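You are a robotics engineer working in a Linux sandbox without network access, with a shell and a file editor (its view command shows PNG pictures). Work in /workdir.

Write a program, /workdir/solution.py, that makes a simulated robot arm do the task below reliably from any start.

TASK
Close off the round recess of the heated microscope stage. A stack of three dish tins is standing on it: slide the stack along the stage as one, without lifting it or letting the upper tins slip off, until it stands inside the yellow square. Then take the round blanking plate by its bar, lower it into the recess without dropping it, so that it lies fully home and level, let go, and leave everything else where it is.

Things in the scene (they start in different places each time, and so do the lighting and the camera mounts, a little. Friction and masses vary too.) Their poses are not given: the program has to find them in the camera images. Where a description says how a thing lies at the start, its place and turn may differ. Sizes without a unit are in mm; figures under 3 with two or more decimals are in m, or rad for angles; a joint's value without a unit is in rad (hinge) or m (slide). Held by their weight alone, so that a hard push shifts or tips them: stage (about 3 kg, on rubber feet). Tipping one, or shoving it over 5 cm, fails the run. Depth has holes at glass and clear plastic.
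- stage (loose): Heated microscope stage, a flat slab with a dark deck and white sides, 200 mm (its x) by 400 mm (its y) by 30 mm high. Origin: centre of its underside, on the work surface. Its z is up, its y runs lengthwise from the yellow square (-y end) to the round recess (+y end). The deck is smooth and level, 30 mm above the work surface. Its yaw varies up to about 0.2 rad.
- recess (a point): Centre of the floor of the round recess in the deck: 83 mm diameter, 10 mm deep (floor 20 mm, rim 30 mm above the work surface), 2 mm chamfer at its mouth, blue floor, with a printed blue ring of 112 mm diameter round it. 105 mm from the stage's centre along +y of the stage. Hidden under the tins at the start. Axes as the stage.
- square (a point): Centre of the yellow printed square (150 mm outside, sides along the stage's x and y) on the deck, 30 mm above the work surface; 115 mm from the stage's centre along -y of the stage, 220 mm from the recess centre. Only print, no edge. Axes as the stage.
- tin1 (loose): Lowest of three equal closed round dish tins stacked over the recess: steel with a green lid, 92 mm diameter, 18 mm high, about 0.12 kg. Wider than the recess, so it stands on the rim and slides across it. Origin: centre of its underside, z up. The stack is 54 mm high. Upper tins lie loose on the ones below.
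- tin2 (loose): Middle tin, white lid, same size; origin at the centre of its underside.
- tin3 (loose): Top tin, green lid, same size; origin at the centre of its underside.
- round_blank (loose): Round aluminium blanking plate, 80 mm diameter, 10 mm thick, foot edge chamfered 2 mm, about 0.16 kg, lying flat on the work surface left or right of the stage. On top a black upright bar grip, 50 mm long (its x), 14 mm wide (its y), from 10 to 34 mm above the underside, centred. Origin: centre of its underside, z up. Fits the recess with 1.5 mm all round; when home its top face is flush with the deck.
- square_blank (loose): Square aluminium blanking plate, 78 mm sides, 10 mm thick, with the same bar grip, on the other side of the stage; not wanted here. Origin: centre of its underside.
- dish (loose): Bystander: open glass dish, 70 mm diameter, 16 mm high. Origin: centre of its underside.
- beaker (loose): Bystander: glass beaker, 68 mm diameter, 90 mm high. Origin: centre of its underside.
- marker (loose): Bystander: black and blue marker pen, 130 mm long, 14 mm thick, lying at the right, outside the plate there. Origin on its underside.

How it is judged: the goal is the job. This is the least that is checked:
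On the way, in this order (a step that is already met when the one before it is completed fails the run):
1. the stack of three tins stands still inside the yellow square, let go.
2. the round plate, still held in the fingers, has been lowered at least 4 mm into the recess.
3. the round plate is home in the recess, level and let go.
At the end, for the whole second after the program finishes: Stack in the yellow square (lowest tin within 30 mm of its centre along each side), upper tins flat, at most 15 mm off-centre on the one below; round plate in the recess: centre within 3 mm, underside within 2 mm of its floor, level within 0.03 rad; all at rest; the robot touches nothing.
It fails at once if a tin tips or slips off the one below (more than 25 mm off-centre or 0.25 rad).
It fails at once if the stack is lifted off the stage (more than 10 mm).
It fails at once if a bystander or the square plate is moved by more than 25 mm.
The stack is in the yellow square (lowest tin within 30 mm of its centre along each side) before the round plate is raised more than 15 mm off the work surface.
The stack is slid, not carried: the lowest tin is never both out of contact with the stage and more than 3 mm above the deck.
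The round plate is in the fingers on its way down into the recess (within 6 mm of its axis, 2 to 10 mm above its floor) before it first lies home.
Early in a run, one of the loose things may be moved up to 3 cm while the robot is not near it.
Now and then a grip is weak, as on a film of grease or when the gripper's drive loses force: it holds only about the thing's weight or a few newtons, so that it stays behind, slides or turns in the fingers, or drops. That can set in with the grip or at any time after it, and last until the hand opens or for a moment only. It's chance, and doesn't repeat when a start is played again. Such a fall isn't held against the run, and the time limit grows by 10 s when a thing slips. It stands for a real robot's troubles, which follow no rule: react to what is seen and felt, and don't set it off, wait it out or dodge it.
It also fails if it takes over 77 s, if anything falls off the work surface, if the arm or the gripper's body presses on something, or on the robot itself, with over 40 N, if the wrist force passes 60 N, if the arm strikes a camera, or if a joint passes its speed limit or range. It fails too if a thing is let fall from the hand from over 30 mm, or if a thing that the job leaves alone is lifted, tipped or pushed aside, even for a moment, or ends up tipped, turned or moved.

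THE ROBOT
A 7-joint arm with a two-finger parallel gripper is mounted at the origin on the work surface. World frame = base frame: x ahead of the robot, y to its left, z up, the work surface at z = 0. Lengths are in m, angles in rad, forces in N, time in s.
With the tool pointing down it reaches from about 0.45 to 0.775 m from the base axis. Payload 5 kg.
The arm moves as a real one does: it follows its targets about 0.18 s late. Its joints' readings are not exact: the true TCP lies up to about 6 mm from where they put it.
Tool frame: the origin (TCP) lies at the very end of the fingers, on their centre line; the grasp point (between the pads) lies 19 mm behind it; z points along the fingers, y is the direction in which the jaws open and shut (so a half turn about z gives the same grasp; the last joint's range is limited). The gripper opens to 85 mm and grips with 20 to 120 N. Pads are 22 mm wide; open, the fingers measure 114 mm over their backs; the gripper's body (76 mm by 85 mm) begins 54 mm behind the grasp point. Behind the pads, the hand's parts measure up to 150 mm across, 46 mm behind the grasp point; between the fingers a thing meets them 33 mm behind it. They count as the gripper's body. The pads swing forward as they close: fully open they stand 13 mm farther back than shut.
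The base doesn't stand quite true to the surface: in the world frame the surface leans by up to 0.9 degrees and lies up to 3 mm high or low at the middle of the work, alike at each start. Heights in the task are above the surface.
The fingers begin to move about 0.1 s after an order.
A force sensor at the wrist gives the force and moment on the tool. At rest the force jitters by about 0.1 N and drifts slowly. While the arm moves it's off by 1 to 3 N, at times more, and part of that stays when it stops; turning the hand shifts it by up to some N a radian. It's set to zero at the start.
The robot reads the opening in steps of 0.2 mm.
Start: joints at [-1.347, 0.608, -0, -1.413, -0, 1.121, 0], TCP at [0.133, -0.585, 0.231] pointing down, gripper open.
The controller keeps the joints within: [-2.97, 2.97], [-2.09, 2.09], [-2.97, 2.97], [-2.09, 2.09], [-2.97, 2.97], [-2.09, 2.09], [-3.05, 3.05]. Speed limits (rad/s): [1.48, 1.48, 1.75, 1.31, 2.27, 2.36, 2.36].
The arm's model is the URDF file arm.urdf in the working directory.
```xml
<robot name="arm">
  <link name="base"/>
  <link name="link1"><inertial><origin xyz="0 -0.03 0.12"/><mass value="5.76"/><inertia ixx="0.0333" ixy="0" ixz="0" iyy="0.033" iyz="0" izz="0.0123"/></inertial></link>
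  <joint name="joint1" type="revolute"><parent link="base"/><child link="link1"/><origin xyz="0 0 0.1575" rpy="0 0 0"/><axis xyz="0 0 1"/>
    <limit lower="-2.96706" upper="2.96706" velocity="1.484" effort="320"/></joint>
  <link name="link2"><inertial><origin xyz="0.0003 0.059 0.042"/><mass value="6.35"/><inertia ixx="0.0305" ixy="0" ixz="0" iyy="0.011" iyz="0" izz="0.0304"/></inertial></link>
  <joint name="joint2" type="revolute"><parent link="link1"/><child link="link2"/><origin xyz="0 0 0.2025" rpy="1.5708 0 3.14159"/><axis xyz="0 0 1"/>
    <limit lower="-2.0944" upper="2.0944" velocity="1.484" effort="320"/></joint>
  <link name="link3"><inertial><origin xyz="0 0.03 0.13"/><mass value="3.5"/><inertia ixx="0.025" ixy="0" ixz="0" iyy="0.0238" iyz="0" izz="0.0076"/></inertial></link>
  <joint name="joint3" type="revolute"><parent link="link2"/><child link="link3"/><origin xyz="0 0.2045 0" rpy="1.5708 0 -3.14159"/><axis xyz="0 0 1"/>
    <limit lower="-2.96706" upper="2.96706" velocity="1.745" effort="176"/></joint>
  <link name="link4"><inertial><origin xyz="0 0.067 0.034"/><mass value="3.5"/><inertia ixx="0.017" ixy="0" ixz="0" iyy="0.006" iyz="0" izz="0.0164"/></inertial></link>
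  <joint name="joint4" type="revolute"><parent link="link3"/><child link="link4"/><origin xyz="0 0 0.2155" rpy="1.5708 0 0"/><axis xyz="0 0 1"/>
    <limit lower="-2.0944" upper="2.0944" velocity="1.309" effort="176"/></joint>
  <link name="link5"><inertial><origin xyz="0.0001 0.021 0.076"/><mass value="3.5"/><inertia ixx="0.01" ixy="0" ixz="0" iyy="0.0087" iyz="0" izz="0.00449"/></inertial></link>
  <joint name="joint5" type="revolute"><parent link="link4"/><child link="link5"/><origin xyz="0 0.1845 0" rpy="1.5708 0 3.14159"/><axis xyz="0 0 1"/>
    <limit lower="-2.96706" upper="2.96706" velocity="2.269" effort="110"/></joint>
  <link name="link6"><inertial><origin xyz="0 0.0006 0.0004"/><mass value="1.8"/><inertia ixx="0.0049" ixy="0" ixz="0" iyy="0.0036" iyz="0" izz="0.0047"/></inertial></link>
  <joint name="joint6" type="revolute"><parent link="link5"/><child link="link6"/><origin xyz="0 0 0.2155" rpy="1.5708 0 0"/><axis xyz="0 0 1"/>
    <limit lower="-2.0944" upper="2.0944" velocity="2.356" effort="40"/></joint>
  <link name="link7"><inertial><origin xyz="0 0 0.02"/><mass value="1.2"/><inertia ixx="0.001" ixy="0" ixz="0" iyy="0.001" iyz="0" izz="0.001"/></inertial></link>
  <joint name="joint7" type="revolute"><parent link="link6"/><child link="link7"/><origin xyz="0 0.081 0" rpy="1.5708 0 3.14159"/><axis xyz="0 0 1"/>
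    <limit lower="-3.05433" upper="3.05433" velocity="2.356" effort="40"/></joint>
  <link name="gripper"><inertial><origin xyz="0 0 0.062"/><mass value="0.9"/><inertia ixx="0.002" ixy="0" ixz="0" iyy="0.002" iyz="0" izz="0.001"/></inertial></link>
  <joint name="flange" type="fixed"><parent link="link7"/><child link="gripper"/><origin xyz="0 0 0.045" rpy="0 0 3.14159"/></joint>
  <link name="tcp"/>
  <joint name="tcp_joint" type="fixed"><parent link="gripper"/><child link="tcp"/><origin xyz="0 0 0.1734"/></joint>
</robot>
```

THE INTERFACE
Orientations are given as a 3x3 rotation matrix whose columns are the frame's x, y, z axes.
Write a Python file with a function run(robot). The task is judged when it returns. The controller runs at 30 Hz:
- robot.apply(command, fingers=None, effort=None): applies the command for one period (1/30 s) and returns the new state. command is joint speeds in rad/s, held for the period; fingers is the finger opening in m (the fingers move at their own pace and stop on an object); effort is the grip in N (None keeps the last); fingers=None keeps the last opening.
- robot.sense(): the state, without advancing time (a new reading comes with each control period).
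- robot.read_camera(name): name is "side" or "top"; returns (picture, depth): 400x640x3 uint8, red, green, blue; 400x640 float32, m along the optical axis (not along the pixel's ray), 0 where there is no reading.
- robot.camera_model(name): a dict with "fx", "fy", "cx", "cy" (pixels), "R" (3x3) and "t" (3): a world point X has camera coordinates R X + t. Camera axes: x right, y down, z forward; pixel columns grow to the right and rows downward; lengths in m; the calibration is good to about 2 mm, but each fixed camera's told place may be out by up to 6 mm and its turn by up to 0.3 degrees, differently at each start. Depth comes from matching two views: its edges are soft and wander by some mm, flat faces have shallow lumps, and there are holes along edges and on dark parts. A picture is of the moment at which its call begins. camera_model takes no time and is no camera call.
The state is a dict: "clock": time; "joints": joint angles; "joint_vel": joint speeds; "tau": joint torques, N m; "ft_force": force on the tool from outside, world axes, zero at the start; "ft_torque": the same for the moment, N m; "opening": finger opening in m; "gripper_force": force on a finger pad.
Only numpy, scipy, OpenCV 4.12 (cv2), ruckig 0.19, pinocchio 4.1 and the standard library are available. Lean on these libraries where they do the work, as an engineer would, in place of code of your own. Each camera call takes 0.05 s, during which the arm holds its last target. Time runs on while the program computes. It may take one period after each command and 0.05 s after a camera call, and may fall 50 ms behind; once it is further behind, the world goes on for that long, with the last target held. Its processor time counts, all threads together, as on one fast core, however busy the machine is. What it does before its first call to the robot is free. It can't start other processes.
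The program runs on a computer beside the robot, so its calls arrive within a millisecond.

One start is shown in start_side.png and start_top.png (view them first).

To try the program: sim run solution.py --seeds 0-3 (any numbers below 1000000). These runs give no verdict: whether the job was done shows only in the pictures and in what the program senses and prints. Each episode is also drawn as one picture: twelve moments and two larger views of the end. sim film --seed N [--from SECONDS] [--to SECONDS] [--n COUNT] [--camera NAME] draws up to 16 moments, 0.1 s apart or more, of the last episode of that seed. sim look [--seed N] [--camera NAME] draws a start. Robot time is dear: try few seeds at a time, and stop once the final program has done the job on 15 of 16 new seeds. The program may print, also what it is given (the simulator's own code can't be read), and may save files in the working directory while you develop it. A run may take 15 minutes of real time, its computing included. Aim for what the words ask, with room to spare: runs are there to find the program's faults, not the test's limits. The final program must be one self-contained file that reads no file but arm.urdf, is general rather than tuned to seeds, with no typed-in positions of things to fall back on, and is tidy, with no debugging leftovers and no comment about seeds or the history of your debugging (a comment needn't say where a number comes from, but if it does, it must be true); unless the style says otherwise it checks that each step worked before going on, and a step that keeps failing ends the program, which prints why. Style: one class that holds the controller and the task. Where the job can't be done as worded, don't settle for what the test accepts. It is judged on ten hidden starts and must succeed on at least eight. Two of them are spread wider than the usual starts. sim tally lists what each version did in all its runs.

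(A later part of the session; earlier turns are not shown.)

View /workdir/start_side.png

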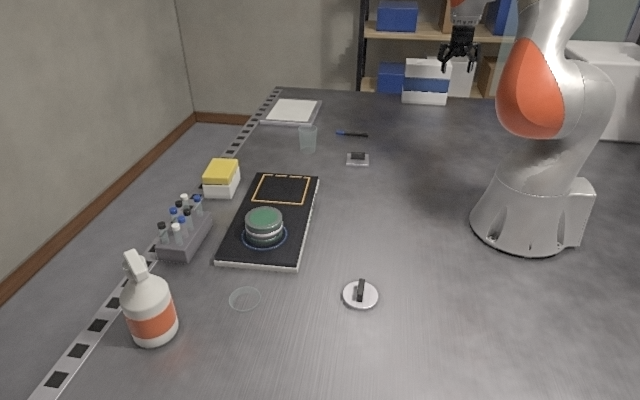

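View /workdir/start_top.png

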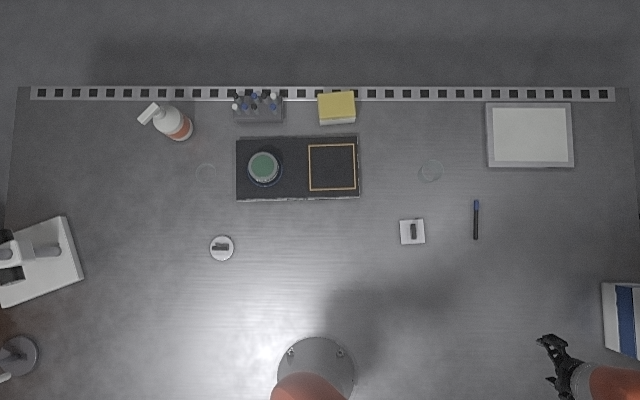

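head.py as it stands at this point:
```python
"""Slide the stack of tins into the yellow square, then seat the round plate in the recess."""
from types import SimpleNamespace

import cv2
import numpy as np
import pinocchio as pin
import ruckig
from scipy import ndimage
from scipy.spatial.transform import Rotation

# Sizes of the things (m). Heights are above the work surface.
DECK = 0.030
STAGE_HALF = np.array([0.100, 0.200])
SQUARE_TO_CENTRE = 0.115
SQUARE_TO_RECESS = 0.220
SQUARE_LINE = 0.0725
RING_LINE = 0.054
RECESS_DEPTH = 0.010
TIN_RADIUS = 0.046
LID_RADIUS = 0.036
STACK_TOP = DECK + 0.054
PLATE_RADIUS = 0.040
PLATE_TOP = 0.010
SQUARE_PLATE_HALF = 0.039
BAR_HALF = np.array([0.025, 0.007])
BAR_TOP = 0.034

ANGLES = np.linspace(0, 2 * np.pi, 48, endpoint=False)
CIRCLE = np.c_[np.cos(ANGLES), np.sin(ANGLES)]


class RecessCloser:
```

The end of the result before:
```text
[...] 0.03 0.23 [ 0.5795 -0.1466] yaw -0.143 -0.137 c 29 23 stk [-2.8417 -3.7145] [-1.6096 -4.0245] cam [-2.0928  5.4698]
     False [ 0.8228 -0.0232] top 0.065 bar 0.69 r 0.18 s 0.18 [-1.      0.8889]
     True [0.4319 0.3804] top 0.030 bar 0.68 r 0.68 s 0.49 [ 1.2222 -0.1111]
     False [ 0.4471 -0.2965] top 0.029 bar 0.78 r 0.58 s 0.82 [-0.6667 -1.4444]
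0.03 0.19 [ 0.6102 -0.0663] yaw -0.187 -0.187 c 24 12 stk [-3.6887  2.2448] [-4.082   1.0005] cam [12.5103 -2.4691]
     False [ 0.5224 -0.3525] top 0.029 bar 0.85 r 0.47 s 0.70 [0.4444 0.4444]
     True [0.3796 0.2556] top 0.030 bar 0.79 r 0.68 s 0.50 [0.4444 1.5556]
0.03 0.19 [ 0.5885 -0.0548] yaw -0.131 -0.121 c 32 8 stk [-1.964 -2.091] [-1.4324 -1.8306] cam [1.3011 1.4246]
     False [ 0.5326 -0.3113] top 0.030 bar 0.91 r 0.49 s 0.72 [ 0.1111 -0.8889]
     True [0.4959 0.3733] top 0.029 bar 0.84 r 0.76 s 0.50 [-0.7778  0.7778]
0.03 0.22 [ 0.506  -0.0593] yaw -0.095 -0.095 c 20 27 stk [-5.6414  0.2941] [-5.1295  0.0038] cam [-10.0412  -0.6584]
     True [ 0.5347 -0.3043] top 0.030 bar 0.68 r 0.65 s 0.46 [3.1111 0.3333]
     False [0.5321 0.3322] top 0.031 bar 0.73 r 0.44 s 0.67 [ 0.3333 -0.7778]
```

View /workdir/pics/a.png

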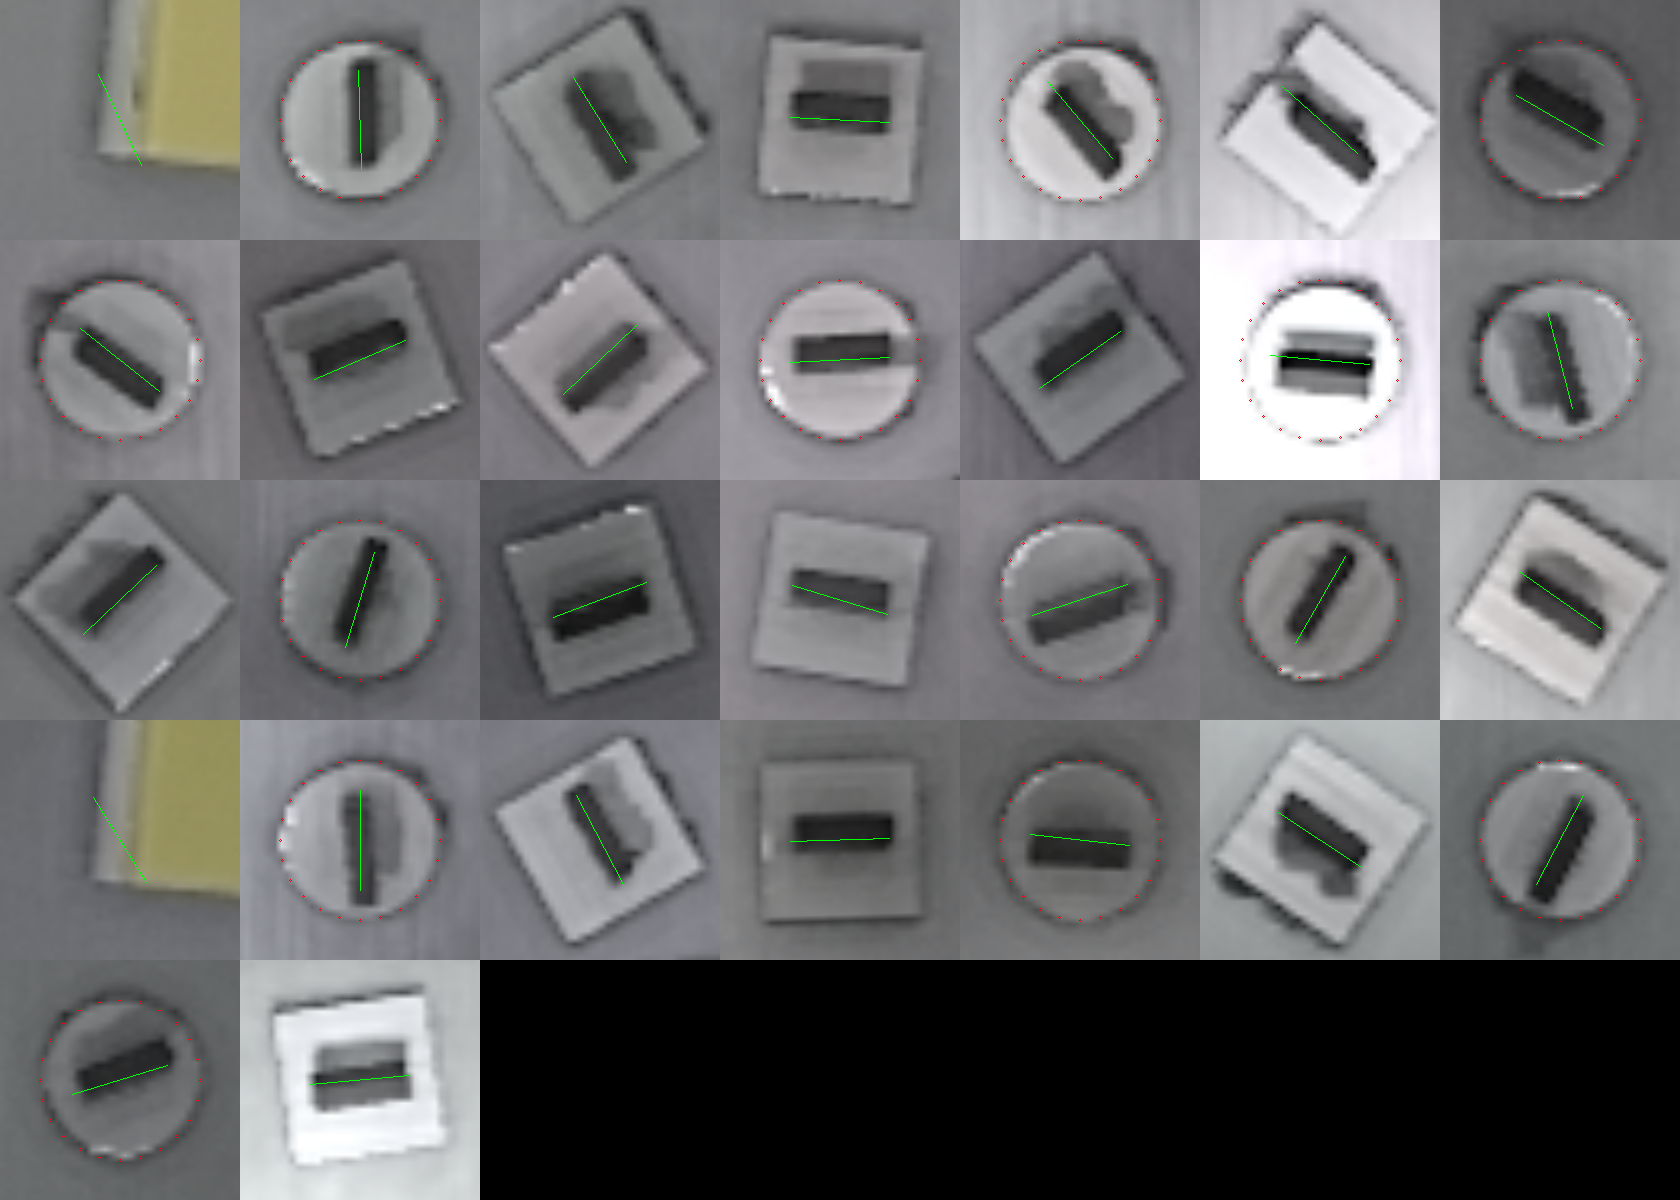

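```bash
cd /workdir; python3 - <<'E'
s=open('head.py').read()
s=s.replace("ANGLES = np","""# The robot.
PERIOD = 1 / 30
JOINT_RANGE = np.array([2.97, 2.09, 2.97, 2.09, 2.97, 2.09, 3.05]) - 0.015
JOINT_SPEED = 0.8 * np.array([1.48, 1.48, 1.75, 1.31, 2.27, 2.36, 2.36])
FREE_JOINTS = [0, 1, 3, 4, 5, 6]
PAD_HALF_WIDTH = 0.011

# The way the job is done.
TRAVEL_HEIGHT = 0.16
WORK_OPENING = 0.050
PUSH_TILT = 0.2
PUSH_HEIGHT = 0.006
PUSH_LEAD = PAD_HALF_WIDTH + np.sqrt(TIN_RADIUS ** 2 - (WORK_OPENING / 2) ** 2)
GRIP_FORCE = 60

ANGLES = np""",1)
open('head.py','w').write(s)
E
cat > motion.py <<'E'
    def __init__(self, robot):
        self.model = pin.buildModelFromUrdf("arm.urdf")
        self.data = self.model.createData()
        self.tcp = self.model.getFrameId("tcp")
        self.robot = robot
        self.state = robot.sense()
        self.target = np.array(self.state["joints"])
        self.lookout = self.target.copy()
        self.planes = {}

    # ---------------------------------------------------------------- motion

    def forward(self, joints):
        pin.framesForwardKinematics(self.model, self.data, joints)
        frame = self.data.oMf[self.tcp]
        return frame.translation.copy(), frame.rotation.copy()

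    def inverse(self, position, rotation, seed):
        """Joint angles for a tool pose, with the elbow kept upright."""
        joints = seed.copy()
        for _ in range(60):
            p, r = self.forward(joints)
            error = np.r_[position - p, pin.log3(rotation @ r.T)]
            if np.linalg.norm(error) < 1e-6 and (abs(joints) < JOINT_RANGE).all():
                return joints
            jacobian = pin.computeFrameJacobian(self.model, self.data, joints, self.tcp, pin.LOCAL_WORLD_ALIGNED)
            change = np.linalg.lstsq(jacobian[:, FREE_JOINTS], error, rcond=1e-4)[0]
            joints[FREE_JOINTS] += change / max(1, abs(change).max() / 0.3)
        raise RuntimeError(f"the point {np.round(position, 3)} is out of reach")

    def step(self, joints=None, **gripper):
        """One control period towards a joint target."""
        speed = np.zeros(7) if joints is None else (joints - self.target) / PERIOD
        speed /= max(1, abs(speed / JOINT_SPEED).max())
        self.target = self.target + speed * PERIOD
        self.state = self.robot.apply(speed, **gripper)

    def wait(self, seconds, **gripper):
        """Hold still; return the wrist force averaged over the last few periods."""
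        forces = []
        for _ in range(round(seconds / PERIOD)):
            self.step(**gripper)
            forces.append(self.state["ft_force"])
        return np.mean(forces[-4:], axis=0)

    @staticmethod
    def profile(start, goal, speed, acceleration):
        """Jerk-limited rest-to-rest motion, sampled once a period."""
        order = ruckig.InputParameter(len(start))
        order.current_position, order.target_position = list(start), list(goal)
        order.max_velocity = list(speed)
        order.max_acceleration = [acceleration] * len(start)
        order.max_jerk = [8 * acceleration] * len(start)
        order.synchronization = ruckig.Synchronization.Phase
        motion = ruckig.Trajectory(len(start))
        ruckig.Ruckig(len(start)).calculate(order, motion)
        times = np.minimum(np.arange(PERIOD, motion.duration + PERIOD, PERIOD), motion.duration)
        return [np.array(motion.at_time(t)[0]) for t in times]

    def swing(self, joints):
        """Joint move between poses that are clear above everything."""
        for waypoint in self.profile(self.target, joints, JOINT_SPEED, 3.0):
            self.step(waypoint)

    def follow(self, path, length, speed, acceleration, stop=None):
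        """Move the tool along path(0..1) without turning it; False if stop() cut the move short."""
        rotation = self.forward(self.target)[1]
        for (distance,) in self.profile([0], [length], [speed], acceleration):
            self.step(self.inverse(path(distance / length), rotation, self.target))
            if stop and stop():
                return False
        return True

    def line(self, goal, speed=0.25, acceleration=1.0, stop=None):
        start = self.forward(self.target)[0]
        return self.follow(lambda s: start + s * (goal - start), np.linalg.norm(goal - start),
                           speed, acceleration, stop)

    def at(self, xy, height):
        """The point at a height above the work surface."""
        return np.r_[xy, self.surface @ [*xy, 1] + height]

    def hover(self, xy, yaw, tilt=0.0):
        """Go above xy, jaws square to the heading yaw and fingertips leaning tilt towards it."""
        lean = Rotation.from_rotvec([self.surface[1], -self.surface[0], 0])
        rotation = (lean * Rotation.from_euler("ZY", [yaw, np.pi - tilt])).as_matrix()
        seed = self.lookout.copy()
        seed[0] = np.arctan2(xy[1], xy[0])
        if self.forward(seed)[1][:, 1] @ rotation[:, 1] < 0:
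            rotation = rotation * [-1, -1, 1]
        self.swing(self.inverse(self.at(xy, TRAVEL_HEIGHT), rotation, seed))

E
cat > exp.py <<'E'

    def touch(self,depth,speed,thr=2.5):
        f0=self.wait(.35);p,r=self.forward(self.target)
        hit=not self.line(p-[0,0,depth],speed,.2,lambda:self.state['ft_force'][2]-f0[2]>thr)
        m=self.forward(self.state['joints'])[0]
        self.step(self.inverse(np.r_[p[:2],m[2]],r,self.target))
        print('touch',self.state['clock'],hit,m,m[2]-self.at(m[:2],0)[2]);return np.r_[p[:2],m[2]]
    def go(self):
        self.step(fingers=WORK_OPENING,effort=GRIP_FORCE)
        v=self.look('top');self.look('side',1);self.surface=np.mean(list(self.planes.values()),0)
        st=self.find_stage(v);k=self.find_stack(v,st)
        d=st.square-k;d/=np.linalg.norm(d);s=k-d*(PUSH_LEAD+.02)
        self.hover(s,np.arctan2(d[1],d[0]),PUSH_TILT);self.wait(.2)
        v=self.look('top');st2=self.find_stage(v,st);print(st2.square-st.square,self.find_stack(v,st2)-k)
        self.line(self.at(s,DECK+.013));p=self.touch(.03,.012)
        self.surface[2]+=p[2]-self.at(s,DECK)[2]
        self.line(self.at(s,DECK+PUSH_HEIGHT))
        e=st.square-d*PUSH_LEAD
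        self.line(self.at(e,DECK+PUSH_HEIGHT),.06,.04);self.wait(.2)
        self.line(self.at(e-d*.02,DECK+.012));self.line(self.at(e-d*.025,TRAVEL_HEIGHT))
        self.swing(self.lookout)
        v=self.look('top');sv=self.look('side');st=self.find_stage(v);print('stack',(self.find_stack(v,st)-st.square)@st.axes,self.state['clock'])
        r=self.find_ring(v,st.recess);print(st.recess,r,self.find_ring(sv,st.recess));r=r[0]
        pl=self.find_plate(v,st)
        self.hover(pl.centre,pl.yaw);self.line(self.at(pl.centre,.02));p=self.touch(.03,.012)
        self.line(p+[0,0,.006]);f0=self.wait(.3);self.wait(1,fingers=0);print(self.state['opening'],self.state['gripper_force'])
        self.line(self.at(pl.centre,.13));print(self.wait(.5)-f0)
        self.line(self.at(r,.13));self.line(self.at(r,.05));self.wait(.4);self.look('side');self.look('top')
        p=self.touch(.03,.01,5);self.wait(.5);self.look('side')
        self.wait(.7,fingers=.05);self.line(self.at(r,.16));self.swing(self.lookout);self.look('top');self.look('side')
E
cat > dev.py <<'E'

import pickle,time
class Dev(RecessCloser):
    def step(self,*a,**k):
        super().step(*a,**k);s=self.state
        self.log.append(np.r_[s['clock'],self.forward(self.target)[0],self.forward(s['joints'])[0],s['ft_force'],s['ft_torque'],s['opening'],s['gripper_force']])
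    def look(self,name,*a,**k):
        v=super().look(name,*a,**k);self.views.append((self.state['clock'],name,v));return v
def run(robot):
    np.set_printoptions(precision=4,suppress=True,linewidth=150)
    c=Dev(robot);c.log=[];c.views=[]
    try:c.go()
    finally:
        n='data/r_%d.pkl'%(time.time_ns()//1000%10**11);print(n);pickle.dump((np.array(c.log),c.views),open(n,'wb'))
E
cat head.py motion.py vision.py exp.py dev.py > e1.py; sim run e1.py --seeds 0-1; python3 -c "import matplotlib"
```

```text
seed 0: stopped at 32.02 s: the program stopped with an error, or used up its computing time (32.02 s, 0.33 s of it while the program computed)
  peaks (forces smoothed over 0.04 s; joint_speed as a share of its limit): {'wrist_N': 27.13, 'joint_speed': 0.8}
  printed:
    Traceback (most recent call last):
      File "/workdir/e1.py", line 353, in run
        n='data/r_%d.pkl'%(time.time_ns()//1000%10**11);print(n);pickle.dump((np.array(c.log),c.views),open(n,'wb'))
                                                                 ~~~~~~~~~~~^^^^^^^^^^^^^^^^^^^^^^^^^^^^^^^^^^^^^^^^
    OSError: [Errno 27] File too large
    [0. 0.] [0.0001 0.    ]
    touch 5.2917 True [0.5911 0.2511 0.0305] 0.0313188934083602
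    stack [-0.0029  0.0012] 14.5917
    [0.5794 0.1821] (array([0.5794, 0.1812]), np.float32(2.092616)) (array([0.5732, 0.1822]), np.float32(4.565287))
    touch 19.875 True [0.4217 0.2833 0.0061] 0.007104969698616262
    0.012852 58.8864666223526
    [ 0.0022 -0.0055 -1.8545]
    touch 27.5417 True [0.5794 0.1812 0.0348] 0.03480254569648905
    data/r_15217037840.pkl
seed 1: stopped at 31.08 s: the program stopped with an error, or used up its computing time (31.08 s, 0.28 s of it while the program computed)
  peaks (forces smoothed over 0.04 s; joint_speed as a share of its limit): {'wrist_N': 17.19, 'joint_speed': 0.8}
  printed:
    Traceback (most recent call last):
      File "/workdir/e1.py", line 353, in run
        n='data/r_%d.pkl'%(time.time_ns()//1000%10**11);print(n);pickle.dump((np.array(c.log),c.views),open(n,'wb'))
                                                                 ~~~~~~~~~~~^^^^^^^^^^^^^^^^^^^^^^^^^^^^^^^^^^^^^^^^
    OSError: [Errno 27] File too large
    [-0.0002  0.    ] [-0.0001 -0.    ]
    touch 5.0333 True [0.5342 0.2706 0.0297] 0.03452148510139607
    stack [-0.0092  0.0095] 14.3333
    [0.5488 0.2032] (array([0.5486, 0.2038]), np.float32(1.8291715)) (array([0.5536, 0.1959]), np.float32(2.7747538))
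    touch 18.6333 True [ 0.604  -0.3065  0.0072] 0.009511234185057352
    0.012614 60.572930574417114
    [-0.1128  0.2493 -1.6804]
    touch 26.6 True [0.5486 0.2038 0.0441] 0.044577285197893474
    data/r_15217526443.pkl
seed 0 drawn, picture: /workdir/pics/film_16_0.png
seed 1 drawn, picture: /workdir/pics/film_16_1.png
2 run
Traceback (most recent call last):
  File "<string>", line 1, in <module>
    import matplotlib
ModuleNotFoundError: No module named 'matplotlib'
```

View /workdir/pics/film_16_1.png

```bash
cd /workdir; ls -la data/r_*; python3 - <<'E'
import pickletools,glob,numpy as np
np.set_printoptions(precision=2,suppress=True,linewidth=170,threshold=100000)
for f in sorted(glob.glob('data/r_*'))[1:]:
    for op,a,_ in pickletools.genops(open(f,'rb')):
        if isinstance(a,(bytes,bytearray)) and len(a)>10000:L=np.frombuffer(a).reshape(-1,15).copy();break
    L[:,1:7]*=1e3;L[:,13]*=1e3
    for a,b,s in((4.7,5.5,1),(5.5,11.5,6),(18.3,20.2,2),(26.1,27,1)):print(L[(L[:,0]>a)&(L[:,0]<b)][::s])
E
rm data/r_*
```

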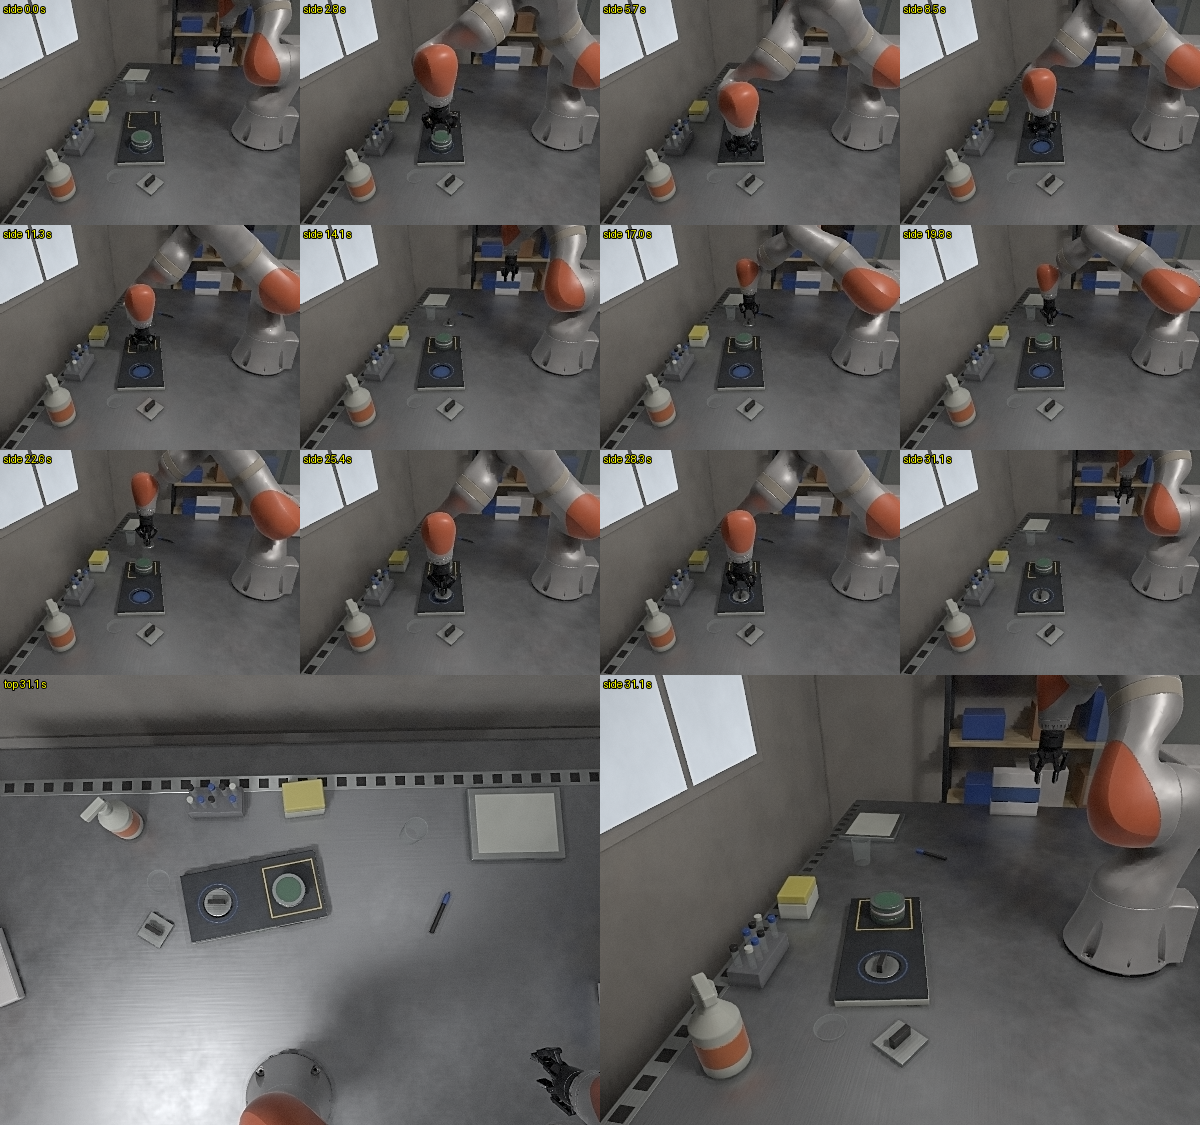

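```text
-rw-r--r-- 1 agent agent 67108864 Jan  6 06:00 data/r_15217037840.pkl
-rw-r--r-- 1 agent agent 67108864 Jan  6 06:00 data/r_15217526443.pkl
[[  4.73 534.2  270.64  30.83 534.2  270.65  32.89  -3.48   5.39  -0.19   0.27   0.09   0.08  49.98   0.  ]
 [  4.77 534.2  270.64  30.43 534.2  270.63  32.49  -3.48   5.4   -0.42   0.28   0.08   0.06  49.98   0.  ]
 [  4.8  534.2  270.64  30.03 534.2  270.64  32.09  -3.52   5.45  -0.26   0.26   0.08   0.07  49.98   0.  ]
 [  4.83 534.2  270.64  29.63 534.21 270.65  31.7   -3.55   5.43  -0.3    0.27   0.07   0.07  49.98   0.  ]
 [  4.87 534.2  270.64  29.23 534.2  270.63  31.29  -3.37   5.41  -0.38   0.26   0.07   0.07  49.98   0.  ]
 [  4.9  534.2  270.64  28.83 534.2  270.64  30.89  -3.66   5.35  -0.3    0.26   0.08   0.06  49.98   0.  ]
 [  4.93 534.2  270.64  28.43 534.21 270.65  30.5   -3.76   5.27  -0.41   0.26   0.07   0.07  49.98   0.  ]
 [  4.97 534.2  270.64  28.03 534.2  270.64  30.09  -3.71   4.91  -0.4    0.27   0.08   0.07  49.98   0.  ]
 [  5.   534.2  270.64  27.63 534.21 270.64  29.71  -4.03   4.95   3.1    0.16  -0.02   0.05  49.98   1.77]
 [  5.03 534.2  270.64  29.71 534.27 270.67  29.39  -5.03   4.8    9.35  -0.12   0.03   0.01  49.98   4.9 ]
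 [  5.07 534.2  270.64  29.76 534.32 270.68  29.25  -6.32   4.59  13.19  -0.3    0.23  -0.01  49.98   7.01]
 [  5.1  534.2  270.64  30.1  534.32 270.67  29.31  -6.2    4.81  11.09  -0.26   0.27  -0.02  49.98   5.87]
 [  5.13 534.19 270.64  30.98 534.3  270.65  29.43  -5.44   4.73   8.13  -0.15   0.22  -0.02  49.98   4.27]
 [  5.17 534.2  270.64  32.26 534.28 270.65  29.59  -5.03   4.83   4.57  -0.     0.19   0.02  49.98   2.56]
 [  5.2  534.2  270.64  33.63 534.23 270.65  29.88  -4.22   5.25   0.53   0.18   0.14   0.05  49.98   0.63]
 [  5.23 534.2  270.64  34.8  534.18 270.64  30.32  -3.48   5.89  -1.06   0.28   0.08   0.06  49.98   0.  ]
 [  5.27 534.2  270.64  35.48 534.17 270.62  31.01  -3.48   5.5   -1.2    0.27   0.08   0.08  49.98   0.  ]
 [  5.3  534.2  270.64  35.69 534.18 270.62  31.82  -3.76   5.04  -0.48   0.28   0.08   0.06  49.98   0.  ]
 [  5.33 534.2  270.64  35.71 534.19 270.63  32.66  -3.95   5.26  -0.48   0.28   0.08   0.06  49.98   0.  ]
 [  5.37 534.2  270.63  35.71 534.21 270.64  33.4   -3.69   5.18  -0.41   0.27   0.08   0.06  49.98   0.  ]
 [  5.4  534.2  270.62  35.71 534.23 270.65  34.02  -3.74   5.07  -0.56   0.27   0.06   0.07  49.98   0.  ]
 [  5.43 534.21 270.58  35.71 534.23 270.65  34.48  -3.47   5.21  -0.65   0.27   0.09   0.09  49.98   0.  ]
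 [  5.47 534.22 270.51  35.71 534.23 270.64  34.83  -3.75   5.32  -0.42   0.26   0.06   0.06  49.98   0.  ]]
[[  5.53 534.27 270.24  35.71 534.24 270.59  35.26  -3.47   5.32  -0.3    0.27   0.09   0.06  49.98   0.  ]
 [  5.73 534.63 268.37  35.7  534.36 269.9   35.65  -3.79   5.66  -0.66   0.28   0.07   0.07  49.98   0.  ]
 [  5.93 535.28 264.93  35.69 534.75 267.77  35.69  -3.68   5.56  -0.67   0.27   0.08   0.08  49.98   0.  ]
 [  6.13 536.24 259.92  35.68 535.44 264.11  35.69  -3.37   5.83  -0.75   0.25   0.07   0.08  49.98   0.  ]
 [  6.33 537.49 253.34  35.66 536.46 258.88  35.68  -3.92   5.63  -1.03   0.27   0.09   0.05  49.98   0.  ]
 [  6.53 539.05 245.19  35.64 537.75 252.08  35.66  -3.54   5.69  -0.63   0.28   0.07   0.07  49.98   0.  ]
 [  6.73 540.9  235.46  35.61 539.36 243.79  35.63  -3.81   5.51  -0.1    0.46   0.06   0.1   49.98   0.44]
 [  6.93 543.04 224.22  35.58 541.27 233.86  35.62  -4.47   6.48  -0.7    0.45   0.06   0.1   49.98   0.39]
 [  7.13 545.29 212.43  35.54 543.43 222.58  35.58  -3.94   7.07  -0.04   0.44   0.06   0.11  49.98   0.38]
 [  7.33 547.53 200.65  35.51 545.67 210.87  35.55  -3.87   5.96  -0.33   0.44   0.06   0.12  49.98   0.38]
 [  7.53 549.78 188.86  35.48 547.89 199.09  35.51  -3.97   6.02  -0.75   0.44   0.1    0.06  49.98   0.36]
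 [  7.73 552.03 177.07  35.45 550.17 187.31  35.49  -4.16   5.83   0.37   0.45   0.11   0.08  49.98   0.37]
 [  7.93 554.27 165.28  35.41 552.39 175.52  35.45  -3.89   5.83   0.11   0.42   0.11   0.06  49.98   0.37]
 [  8.13 556.52 153.49  35.38 554.64 163.73  35.42  -3.49   6.47  -0.34   0.43   0.1    0.07  49.98   0.38]
 [  8.33 558.77 141.71  35.35 556.89 151.94  35.39  -4.21   6.18  -0.28   0.44   0.09   0.08  49.98   0.38]
 [  8.53 561.01 129.92  35.31 559.14 140.15  35.36  -4.24   6.48  -0.36   0.44   0.12   0.06  49.98   0.38]
 [  8.73 563.26 118.13  35.28 561.39 128.37  35.32  -3.37   6.12  -0.65   0.44   0.12   0.06  49.98   0.39]
 [  8.93 565.51 106.34  35.25 563.63 116.57  35.29  -4.45   6.56  -0.93   0.43   0.12   0.08  49.98   0.4 ]
 [  9.13 567.75  94.56  35.21 565.87 104.78  35.25  -4.1    6.5    0.18   0.43   0.09   0.07  49.98   0.4 ]
 [  9.33 570.    82.77  35.18 568.12  93.    35.22  -3.92   6.17   0.12   0.43   0.11   0.07  49.98   0.41]
 [  9.53 572.16  71.44  35.15 570.36  81.27  35.19  -4.29   6.58  -0.18   0.43   0.11   0.07  49.98   0.41]
 [  9.73 574.03  61.61  35.12 572.46  70.26  35.17  -3.44   6.23   0.26   0.43   0.12   0.08  49.98   0.42]
 [  9.93 575.61  53.35  35.1  574.28  60.67  35.14  -3.55   6.48  -0.06   0.42   0.1    0.06  49.98   0.42]
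 [ 10.13 576.88  46.66  35.08 575.79  52.64  35.11  -3.43   6.24   0.39   0.43   0.11   0.07  49.98   0.43]
 [ 10.33 577.86  41.54  35.06 577.02  46.15  35.1   -3.41   6.02   0.2    0.42   0.11   0.09  49.98   0.43]
 [ 10.53 578.53  38.    35.05 577.96  41.26  35.09  -3.73   6.22   0.     0.42   0.1    0.08  49.98   0.44]
 [ 10.73 578.91  36.03  35.05 578.6   37.93  35.08  -3.89   6.24   0.08   0.42   0.1    0.06  49.98   0.45]
 [ 10.93 579.    35.55  35.05 578.93  36.18  35.07  -3.72   6.44   0.39   0.4    0.09   0.07  49.98   0.45]
 [ 11.13 579.    35.55  35.05 579.01  35.71  35.07  -3.74   6.56   0.31   0.43   0.1    0.08  49.98   0.45]
 [ 11.33 577.98  40.88  36.69 578.92  36.01  35.18  -3.5    5.57  -0.49   0.27   0.07   0.07  49.98   0.12]]
[[  18.33  604.03 -306.45    8.3   604.04 -306.45   10.37   -0.18   -0.36    0.04    0.01    0.01   -0.01   49.98    0.  ]
 [  18.4   604.03 -306.45    7.5   604.03 -306.46    9.57   -0.27   -0.52    0.09   -0.01    0.     -0.01   49.98    0.  ]
 [  18.47  604.03 -306.45    6.7   604.04 -306.46    8.78   -0.71   -0.4     0.49   -0.      0.01    0.01   49.98    0.  ]
 [  18.53  604.03 -306.45    5.9   604.03 -306.46    7.97   -0.9    -0.35    0.62    0.      0.01   -0.01   49.98    0.  ]
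 [  18.6   604.03 -306.45    5.1   604.04 -306.46    7.17   -1.43    0.35    8.3     0.11   -0.18    0.01   49.98    4.77]
 [  18.67  604.03 -306.45    7.22  604.28 -306.54    6.98   -4.9     1.43   19.85    0.42    0.4     0.04   49.98   10.02]
 [  18.73  604.03 -306.45    8.45  604.28 -306.57    7.14   -3.1     0.43   10.8     0.22    0.25    0.01   49.98    5.34]
 [  18.8   604.03 -306.45   11.09  604.16 -306.54    7.43   -0.62   -0.35   -0.43   -0.01   -0.01    0.01   49.98    0.  ]
 [  18.87  604.03 -306.45   12.95  604.01 -306.45    8.47   -0.64   -0.39    0.28   -0.01    0.02   -0.     49.98    0.  ]
 [  18.93  604.03 -306.45   13.17  604.02 -306.46   10.13   -0.5    -0.63    0.45    0.02    0.      0.01   49.98    0.  ]
 [  19.    604.03 -306.45   13.17  604.06 -306.47   11.49   -0.71   -0.27   -0.02   -0.      0.02   -0.01   49.98    0.  ]
 [  19.07  604.03 -306.45   13.17  604.07 -306.48   12.3    -0.74   -0.58   -0.06    0.      0.      0.01   49.98    0.  ]
 [  19.13  604.03 -306.45   13.17  604.06 -306.46   12.73   -0.59   -0.62   -0.14    0.      0.02   -0.01   49.98    0.  ]
 [  19.2   604.03 -306.45   13.17  604.05 -306.46   12.95   -0.7    -0.46    0.03    0.      0.01   -0.     49.98    0.  ]
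 [  19.27  604.03 -306.45   13.17  604.04 -306.46   13.07   -0.59   -0.54   -0.05   -0.01    0.01   -0.01   49.98    0.  ]
 [  19.33  604.03 -306.45   13.17  604.04 -306.46   13.13   -0.64   -0.48   -0.01    0.      0.01   -0.     49.98    0.  ]
 [  19.4   604.03 -306.45   13.17  604.03 -306.46   13.15   -0.43   -0.45   -0.3    -0.01    0.01   -0.01   41.65    0.  ]
 [  19.47  604.03 -306.45   13.17  604.07 -306.47   13.17   -0.17   -1.08    1.     -0.01   -0.01   -0.     31.65    0.01]
 [  19.53  604.03 -306.45   13.17  604.1  -306.47   13.22    0.27   -0.57    0.34    0.01   -0.12   -0.01   21.66    0.3 ]
 [  19.6   604.03 -306.45   13.17  604.08 -306.47   13.28   -5.23    1.99   14.17    0.4     0.33    0.     12.61   61.68]
 [  19.67  604.03 -306.45   13.17  604.21 -306.54   13.45   -1.74    0.19    6.53    0.1    -0.03    0.01   12.61   60.57]
 [  19.73  604.03 -306.45   13.17  604.22 -306.53   13.45   -1.73    0.21    6.53    0.1    -0.02    0.     12.61   60.57]
 [  19.8   604.03 -306.45   13.17  604.21 -306.54   13.44   -1.66    0.14    6.5     0.1    -0.02    0.01   12.61   60.57]
 [  19.87  604.03 -306.45   13.17  604.21 -306.54   13.45   -1.67    0.26    6.46    0.1    -0.02    0.01   12.61   60.57]
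 [  19.93  604.03 -306.45   13.17  604.21 -306.54   13.45   -1.74    0.18    6.55    0.1    -0.02    0.02   12.61   60.57]
 [  20.    604.03 -306.45   13.17  604.22 -306.53   13.44   -1.71    0.32    6.45    0.09   -0.01   -0.01   12.61   60.57]
 [  20.07  604.03 -306.45   13.17  604.21 -306.54   13.44   -1.83    0.18    6.56    0.09   -0.01    0.01   12.61   60.57]
 [  20.13  604.03 -306.45   13.17  604.22 -306.54   13.45   -1.75    0.12    6.53    0.09   -0.03    0.01   12.61   60.57]]
[[ 26.13 548.6  203.81  46.66 548.56 203.78  48.2   -0.72  -0.5   -1.81   0.03   0.01  -0.01  12.61  59.34]
 [ 26.17 548.6  203.81  46.33 548.55 203.79  47.9   -0.57  -0.22  -1.68   0.01   0.    -0.01  12.61  59.34]
 [ 26.2  548.6  203.81  46.   548.55 203.79  47.59  -0.45  -0.13  -1.7    0.03   0.01  -0.01  12.61  59.34]
 [ 26.23 548.6  203.81  45.66 548.57 203.79  47.29  -0.28  -0.42  -1.75   0.01  -0.01  -0.    12.61  59.34]
 [ 26.27 548.6  203.81  45.33 548.55 203.79  46.96  -0.29  -0.48  -1.71   0.02  -0.    -0.01  12.61  59.33]
 [ 26.3  548.6  203.81  45.   548.55 203.79  46.64  -0.45  -0.41  -1.62  -0.    -0.01  -0.01  12.61  59.33]
 [ 26.33 548.6  203.81  44.66 548.55 203.78  46.31  -0.31  -0.2   -1.58   0.01  -0.01  -0.01  12.61  59.34]
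 [ 26.37 548.6  203.81  44.33 548.56 203.79  45.99  -0.63  -0.22  -1.77   0.03   0.01  -0.01  12.61  59.34]
 [ 26.4  548.6  203.81  44.   548.55 203.8   45.66  -0.61  -0.38  -1.81   0.03   0.     0.    12.61  59.34]
 [ 26.43 548.6  203.81  43.66 548.56 203.79  45.33  -0.61  -0.52  -1.88   0.02   0.    -0.    12.61  59.34]
 [ 26.47 548.6  203.81  43.33 548.55 203.79  45.    -0.64  -0.05  -1.95   0.03   0.    -0.01  12.61  59.34]
 [ 26.5  548.6  203.81  43.   548.55 203.78  44.66  -0.54  -0.26  -2.04   0.04   0.     0.    12.61  59.34]
 [ 26.53 548.6  203.81  42.66 548.57 203.79  44.34  -0.67  -1.36   2.85  -0.06   0.05   0.01  12.61  60.01]
 [ 26.57 548.6  203.81  42.33 548.65 203.77  44.12  -1.19  -1.66   9.52  -0.11   0.43   0.03  12.61  60.92]
 [ 26.6  548.6  203.81  44.12 548.71 203.8   43.93  -2.02  -1.86  16.26  -0.2    0.78   0.03  12.61  61.86]
 [ 26.63 548.6  203.81  44.12 548.77 203.8   43.84  -2.69  -2.16  18.91  -0.28   1.01   0.02  12.61  62.27]
 [ 26.67 548.6  203.81  44.12 548.77 203.81  43.89  -2.63  -2.03  16.14  -0.21   0.9    0.03  12.61  61.87]
 [ 26.7  548.6  203.81  44.12 548.74 203.81  43.97  -2.66  -1.85  13.35  -0.18   0.82   0.03  12.61  61.46]
 [ 26.73 548.6  203.81  44.12 548.72 203.8   44.03  -2.49  -1.77  11.25  -0.15   0.74   0.03  12.61  61.13]
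 [ 26.77 548.6  203.81  44.12 548.7  203.81  44.09  -2.14  -1.67   9.58  -0.11   0.64   0.03  12.61  60.88]
 [ 26.8  548.6  203.81  44.12 548.68 203.81  44.13  -2.05  -1.61   8.2   -0.11   0.57   0.03  12.61  60.69]
 [ 26.83 548.6  203.81  44.12 548.67 203.8   44.16  -1.86  -1.34   7.3   -0.08   0.49   0.05  12.61  60.56]
 [ 26.87 548.6  203.81  44.12 548.66 203.8   44.18  -1.62  -1.33   6.57  -0.04   0.42   0.02  12.61  60.45]
 [ 26.9  548.6  203.81  44.12 548.66 203.8   44.2   -1.49  -1.08   6.22  -0.04   0.42   0.04  12.61  60.39]
 [ 26.93 548.6  203.81  44.12 548.64 203.81  44.2   -1.46  -1.18   5.86  -0.04   0.39   0.04  12.61  60.34]
 [ 26.97 548.6  203.81  44.12 548.65 203.81  44.22  -1.48  -1.12   5.43  -0.03   0.37   0.03  12.61  60.31]]
```

```bash
cd /workdir; python3 - <<'E'
s=open('dev.py').read()
s=s.replace("name,v));return v","name,dict(camera=v.camera,plane=v.plane,rgb=v.rgb.astype('f2'),xy=v.xy.astype('f2'),height=v.height.astype('f2'),valid=v.valid)));return v").replace("c.views),open","c.views[-16:]),open")
open('dev.py','w').write(s)
s=open('exp.py').read()
s=s.replace("p+[0,0,.006]","p+[0,0,.0085]").replace("self.at(r,.05));self.wait(.4);self.look('side');self.look('top')","self.at(r,.0485+.007));self.wait(.5);self.look('side')")
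s=s.replace("        p=self.touch(.03,.01,5);self.wait(.5);self.look('side')\n","""        for i in range(8):
            f0=self.wait(.2);m0=np.mean(np.array(self.log)[-4:,10:13],0)
            p=self.touch(.03,.01,4);f=self.wait(.15)-f0;m=np.mean(np.array(self.log)[-4:,10:13],0)-m0
            m=m-np.cross([0,0,-.186],f);c=np.array([-m[1],m[0]])/f[2];h=p[2]-self.at(p[:2],.0185)[2]
            print('  under',h,'f',f,'c',c)
            if h<.0235:break
            self.line(p+[0,0,.002]);self.line(p+np.r_[-.0025*c/np.linalg.norm(c),.002])
        self.wait(.3);self.look('side')
""")
open('exp.py','w').write(s)
E
cat head.py motion.py vision.py exp.py dev.py > e1.py; sim run e1.py --seeds 1-5
```

```text
seed 1: ran (44.48 s, 0.39 s of it while the program computed)
  peaks (forces smoothed over 0.04 s; joint_speed as a share of its limit): {'wrist_N': 17.21, 'joint_speed': 0.8}
  printed:
    [0. 0.] [-0.0001 -0.0001]
    touch 5.1333 True [0.5342 0.2706 0.0297] 0.034521483177551805
    stack [-0.0091  0.0094] 14.4333
    [0.5487 0.2032] (array([0.5485, 0.2038]), np.float32(1.821282)) (array([0.5536, 0.196 ]), np.float32(2.763343))
    touch 18.775 True [ 0.6041 -0.3065  0.0072] 0.009514961779400423
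    0.012614 60.741251707077026
    [-0.1252  0.135  -1.6409]
    touch 27.1583 True [0.5485 0.2038 0.0469] 0.0473194388290185
      under 0.02881919033471032 f [-1.2799 -1.5334 11.2639] c [-0.0287  0.0128]
    touch 28.7583 True [0.5508 0.2028 0.0467] 0.04710130562439367
      under 0.02860140776340174 f [-0.8403 -0.8975 11.7842] c [-0.037  0.   ]
    touch 30.3583 True [0.5533 0.2028 0.0465] 0.04690044173012385
      under 0.0284008712361835 f [-0.5144  0.0423 11.1317] c [-0.0402 -0.013 ]
    touch 32.0917 True [0.5559 0.2037 0.0451] 0.04548326158991055
      under 0.02698628411207541 f [3.4869 1.6555 5.2279] c [ 0.0022 -0.0097]
    touch 33.625 True [0.5554 0.206  0.0456] 0.04599821290979776
      under 0.02750048749587333 f [ 3.8813 -2.3132  5.5829] c [-0.0112 -0.0093]
    touch 35.1917 True [0.5571 0.2075 0.0457] 0.04609241489027102
      under 0.027592580922022894 f [ 1.3356 -3.6063  4.9694] c [-0.0049 -0.0127]
    touch 36.5917 True [0.558  0.2099 0.0472] 0.047575312148026204
      under 0.029075452242613903 f [-1.8004 -1.9173 10.0453] c [-0.0066  0.0246]
    touch 38.3583 True [0.5586 0.2074 0.0454] 0.04575790367938663
      under 0.027256931563260922 f [ 0.1503 -4.758  -0.4571] c [0.0985 0.3996]
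    data/r_15698895789.pkl
seed 2: ran (35.73 s, 0.34 s of it while the program computed)
  peaks (forces smoothed over 0.04 s; joint_speed as a share of its limit): {'wrist_N': 26.11, 'joint_speed': 0.8}
  printed:
    [0. 0.] [-0.0002 -0.0001]
    touch 5.4667 True [0.5459 0.1634 0.0289] 0.028550660048656723
    stack [-0.0002  0.0007] 14.6333
    [0.5337 0.0952] (array([0.5336, 0.0943]), np.float32(1.4039203)) (array([0.5346, 0.0974]), np.float32(2.0507452))
    touch 19.0583 True [ 0.4003 -0.4358  0.0034] 0.009531925813149263
    0.012614 59.9399596452713
    [ 0.2245 -0.1305 -1.8548]
    touch 27.675 True [0.5336 0.0943 0.0447] 0.04635843498858025
      under 0.027858813051287405 f [1.5412 3.4738 4.6169] c [-0.0097 -0.0097]
    touch 30.1417 True [0.5354 0.096  0.036 ] 0.037533018563682456
      under 0.019032686548189362 f [-4.8293 -1.1985 22.5657] c [0.0051 0.0081]
    data/r_15695968209.pkl
seed 3: ran (33.72 s, 0.24 s of it while the program computed)
  peaks (forces smoothed over 0.04 s; joint_speed as a share of its limit): {'wrist_N': 31.32, 'joint_speed': 0.8}
  printed:
    [0. 0.] [ 0.0001 -0.    ]
    touch 5.1667 True [0.6172 0.0559 0.0298] 0.029389928415233153
    stack [-0.0051 -0.0023] 14.2667
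    [ 0.6254 -0.0129] (array([ 0.6252, -0.0125]), np.float32(1.7023865)) (array([ 0.6232, -0.0054]), np.float32(1.7515293))
    touch 19.3917 True [0.4694 0.3281 0.007 ] 0.009199539171716313
    0.012614 59.737964272499084
    [ 0.0216 -0.0164 -2.0646]
    touch 28.275 True [ 0.625  -0.0124  0.0369] 0.036963204102513574
      under 0.01846126590829561 f [-6.8662  1.1534 18.9294] c [-0.004  -0.0067]
    data/r_15689896495.pkl
seed 4: ran (32.46 s, 0.34 s of it while the program computed)
  peaks (forces smoothed over 0.04 s; joint_speed as a share of its limit): {'wrist_N': 23.34, 'joint_speed': 0.8}
  printed:
    [0. 0.] [0.0002 0.    ]
    touch 5.025 True [0.6906 0.0621 0.0312] 0.03219476735725026
    stack [-0.0075  0.0023] 13.9917
    [ 0.6778 -0.0023] (array([ 0.6773, -0.0026]), np.float32(1.9240032)) (array([ 0.6768, -0.0007]), np.float32(1.2522448))
    touch 18.125 True [ 0.4913 -0.3574  0.0049] 0.008329326142782355
    0.012614 60.05501747131348
    [-0.0175  0.0141 -1.8301]
    touch 27.0417 True [ 0.677  -0.0029  0.0382] 0.03755063758404398
      under 0.019046016311470758 f [-7.5066 -2.5358 13.8085] c [-0.0051  0.0019]
    data/r_15689340615.pkl
seed 5: ran (34.28 s, 0.27 s of it while the program computed)
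  peaks (forces smoothed over 0.04 s; joint_speed as a share of its limit): {'wrist_N': 27.66, 'joint_speed': 0.8}
  printed:
    [0. 0.] [0.     0.0004]
    touch 5.05 True [0.6084 0.1932 0.0303] 0.03299007149243945
    stack [-0.0052 -0.0016] 14.1833
    [0.6046 0.1277] (array([0.6049, 0.1271]), np.float32(2.2085714)) (array([0.6048, 0.1287]), np.float32(4.0780916))
    touch 19.6833 True [0.3378 0.453  0.0059] 0.007940221000055543
    0.012614 59.5055490732193
    [-0.0828 -0.0626 -1.6177]
    touch 28.7 True [0.6049 0.1271 0.0373] 0.037399569978506485
      under 0.018899214994444875 f [-4.6405 -0.8011 19.0602] c [ 0.0048 -0.0044]
    data/r_15730811126.pkl
seed 1 drawn, picture: /workdir/pics/film_21_1.png
seed 2 drawn, picture: /workdir/pics/film_21_2.png
seed 3 drawn, picture: /workdir/pics/film_21_3.png
seed 4 drawn, picture: /workdir/pics/film_21_4.png
seed 5 drawn, picture: /workdir/pics/film_21_5.png
5 run
```

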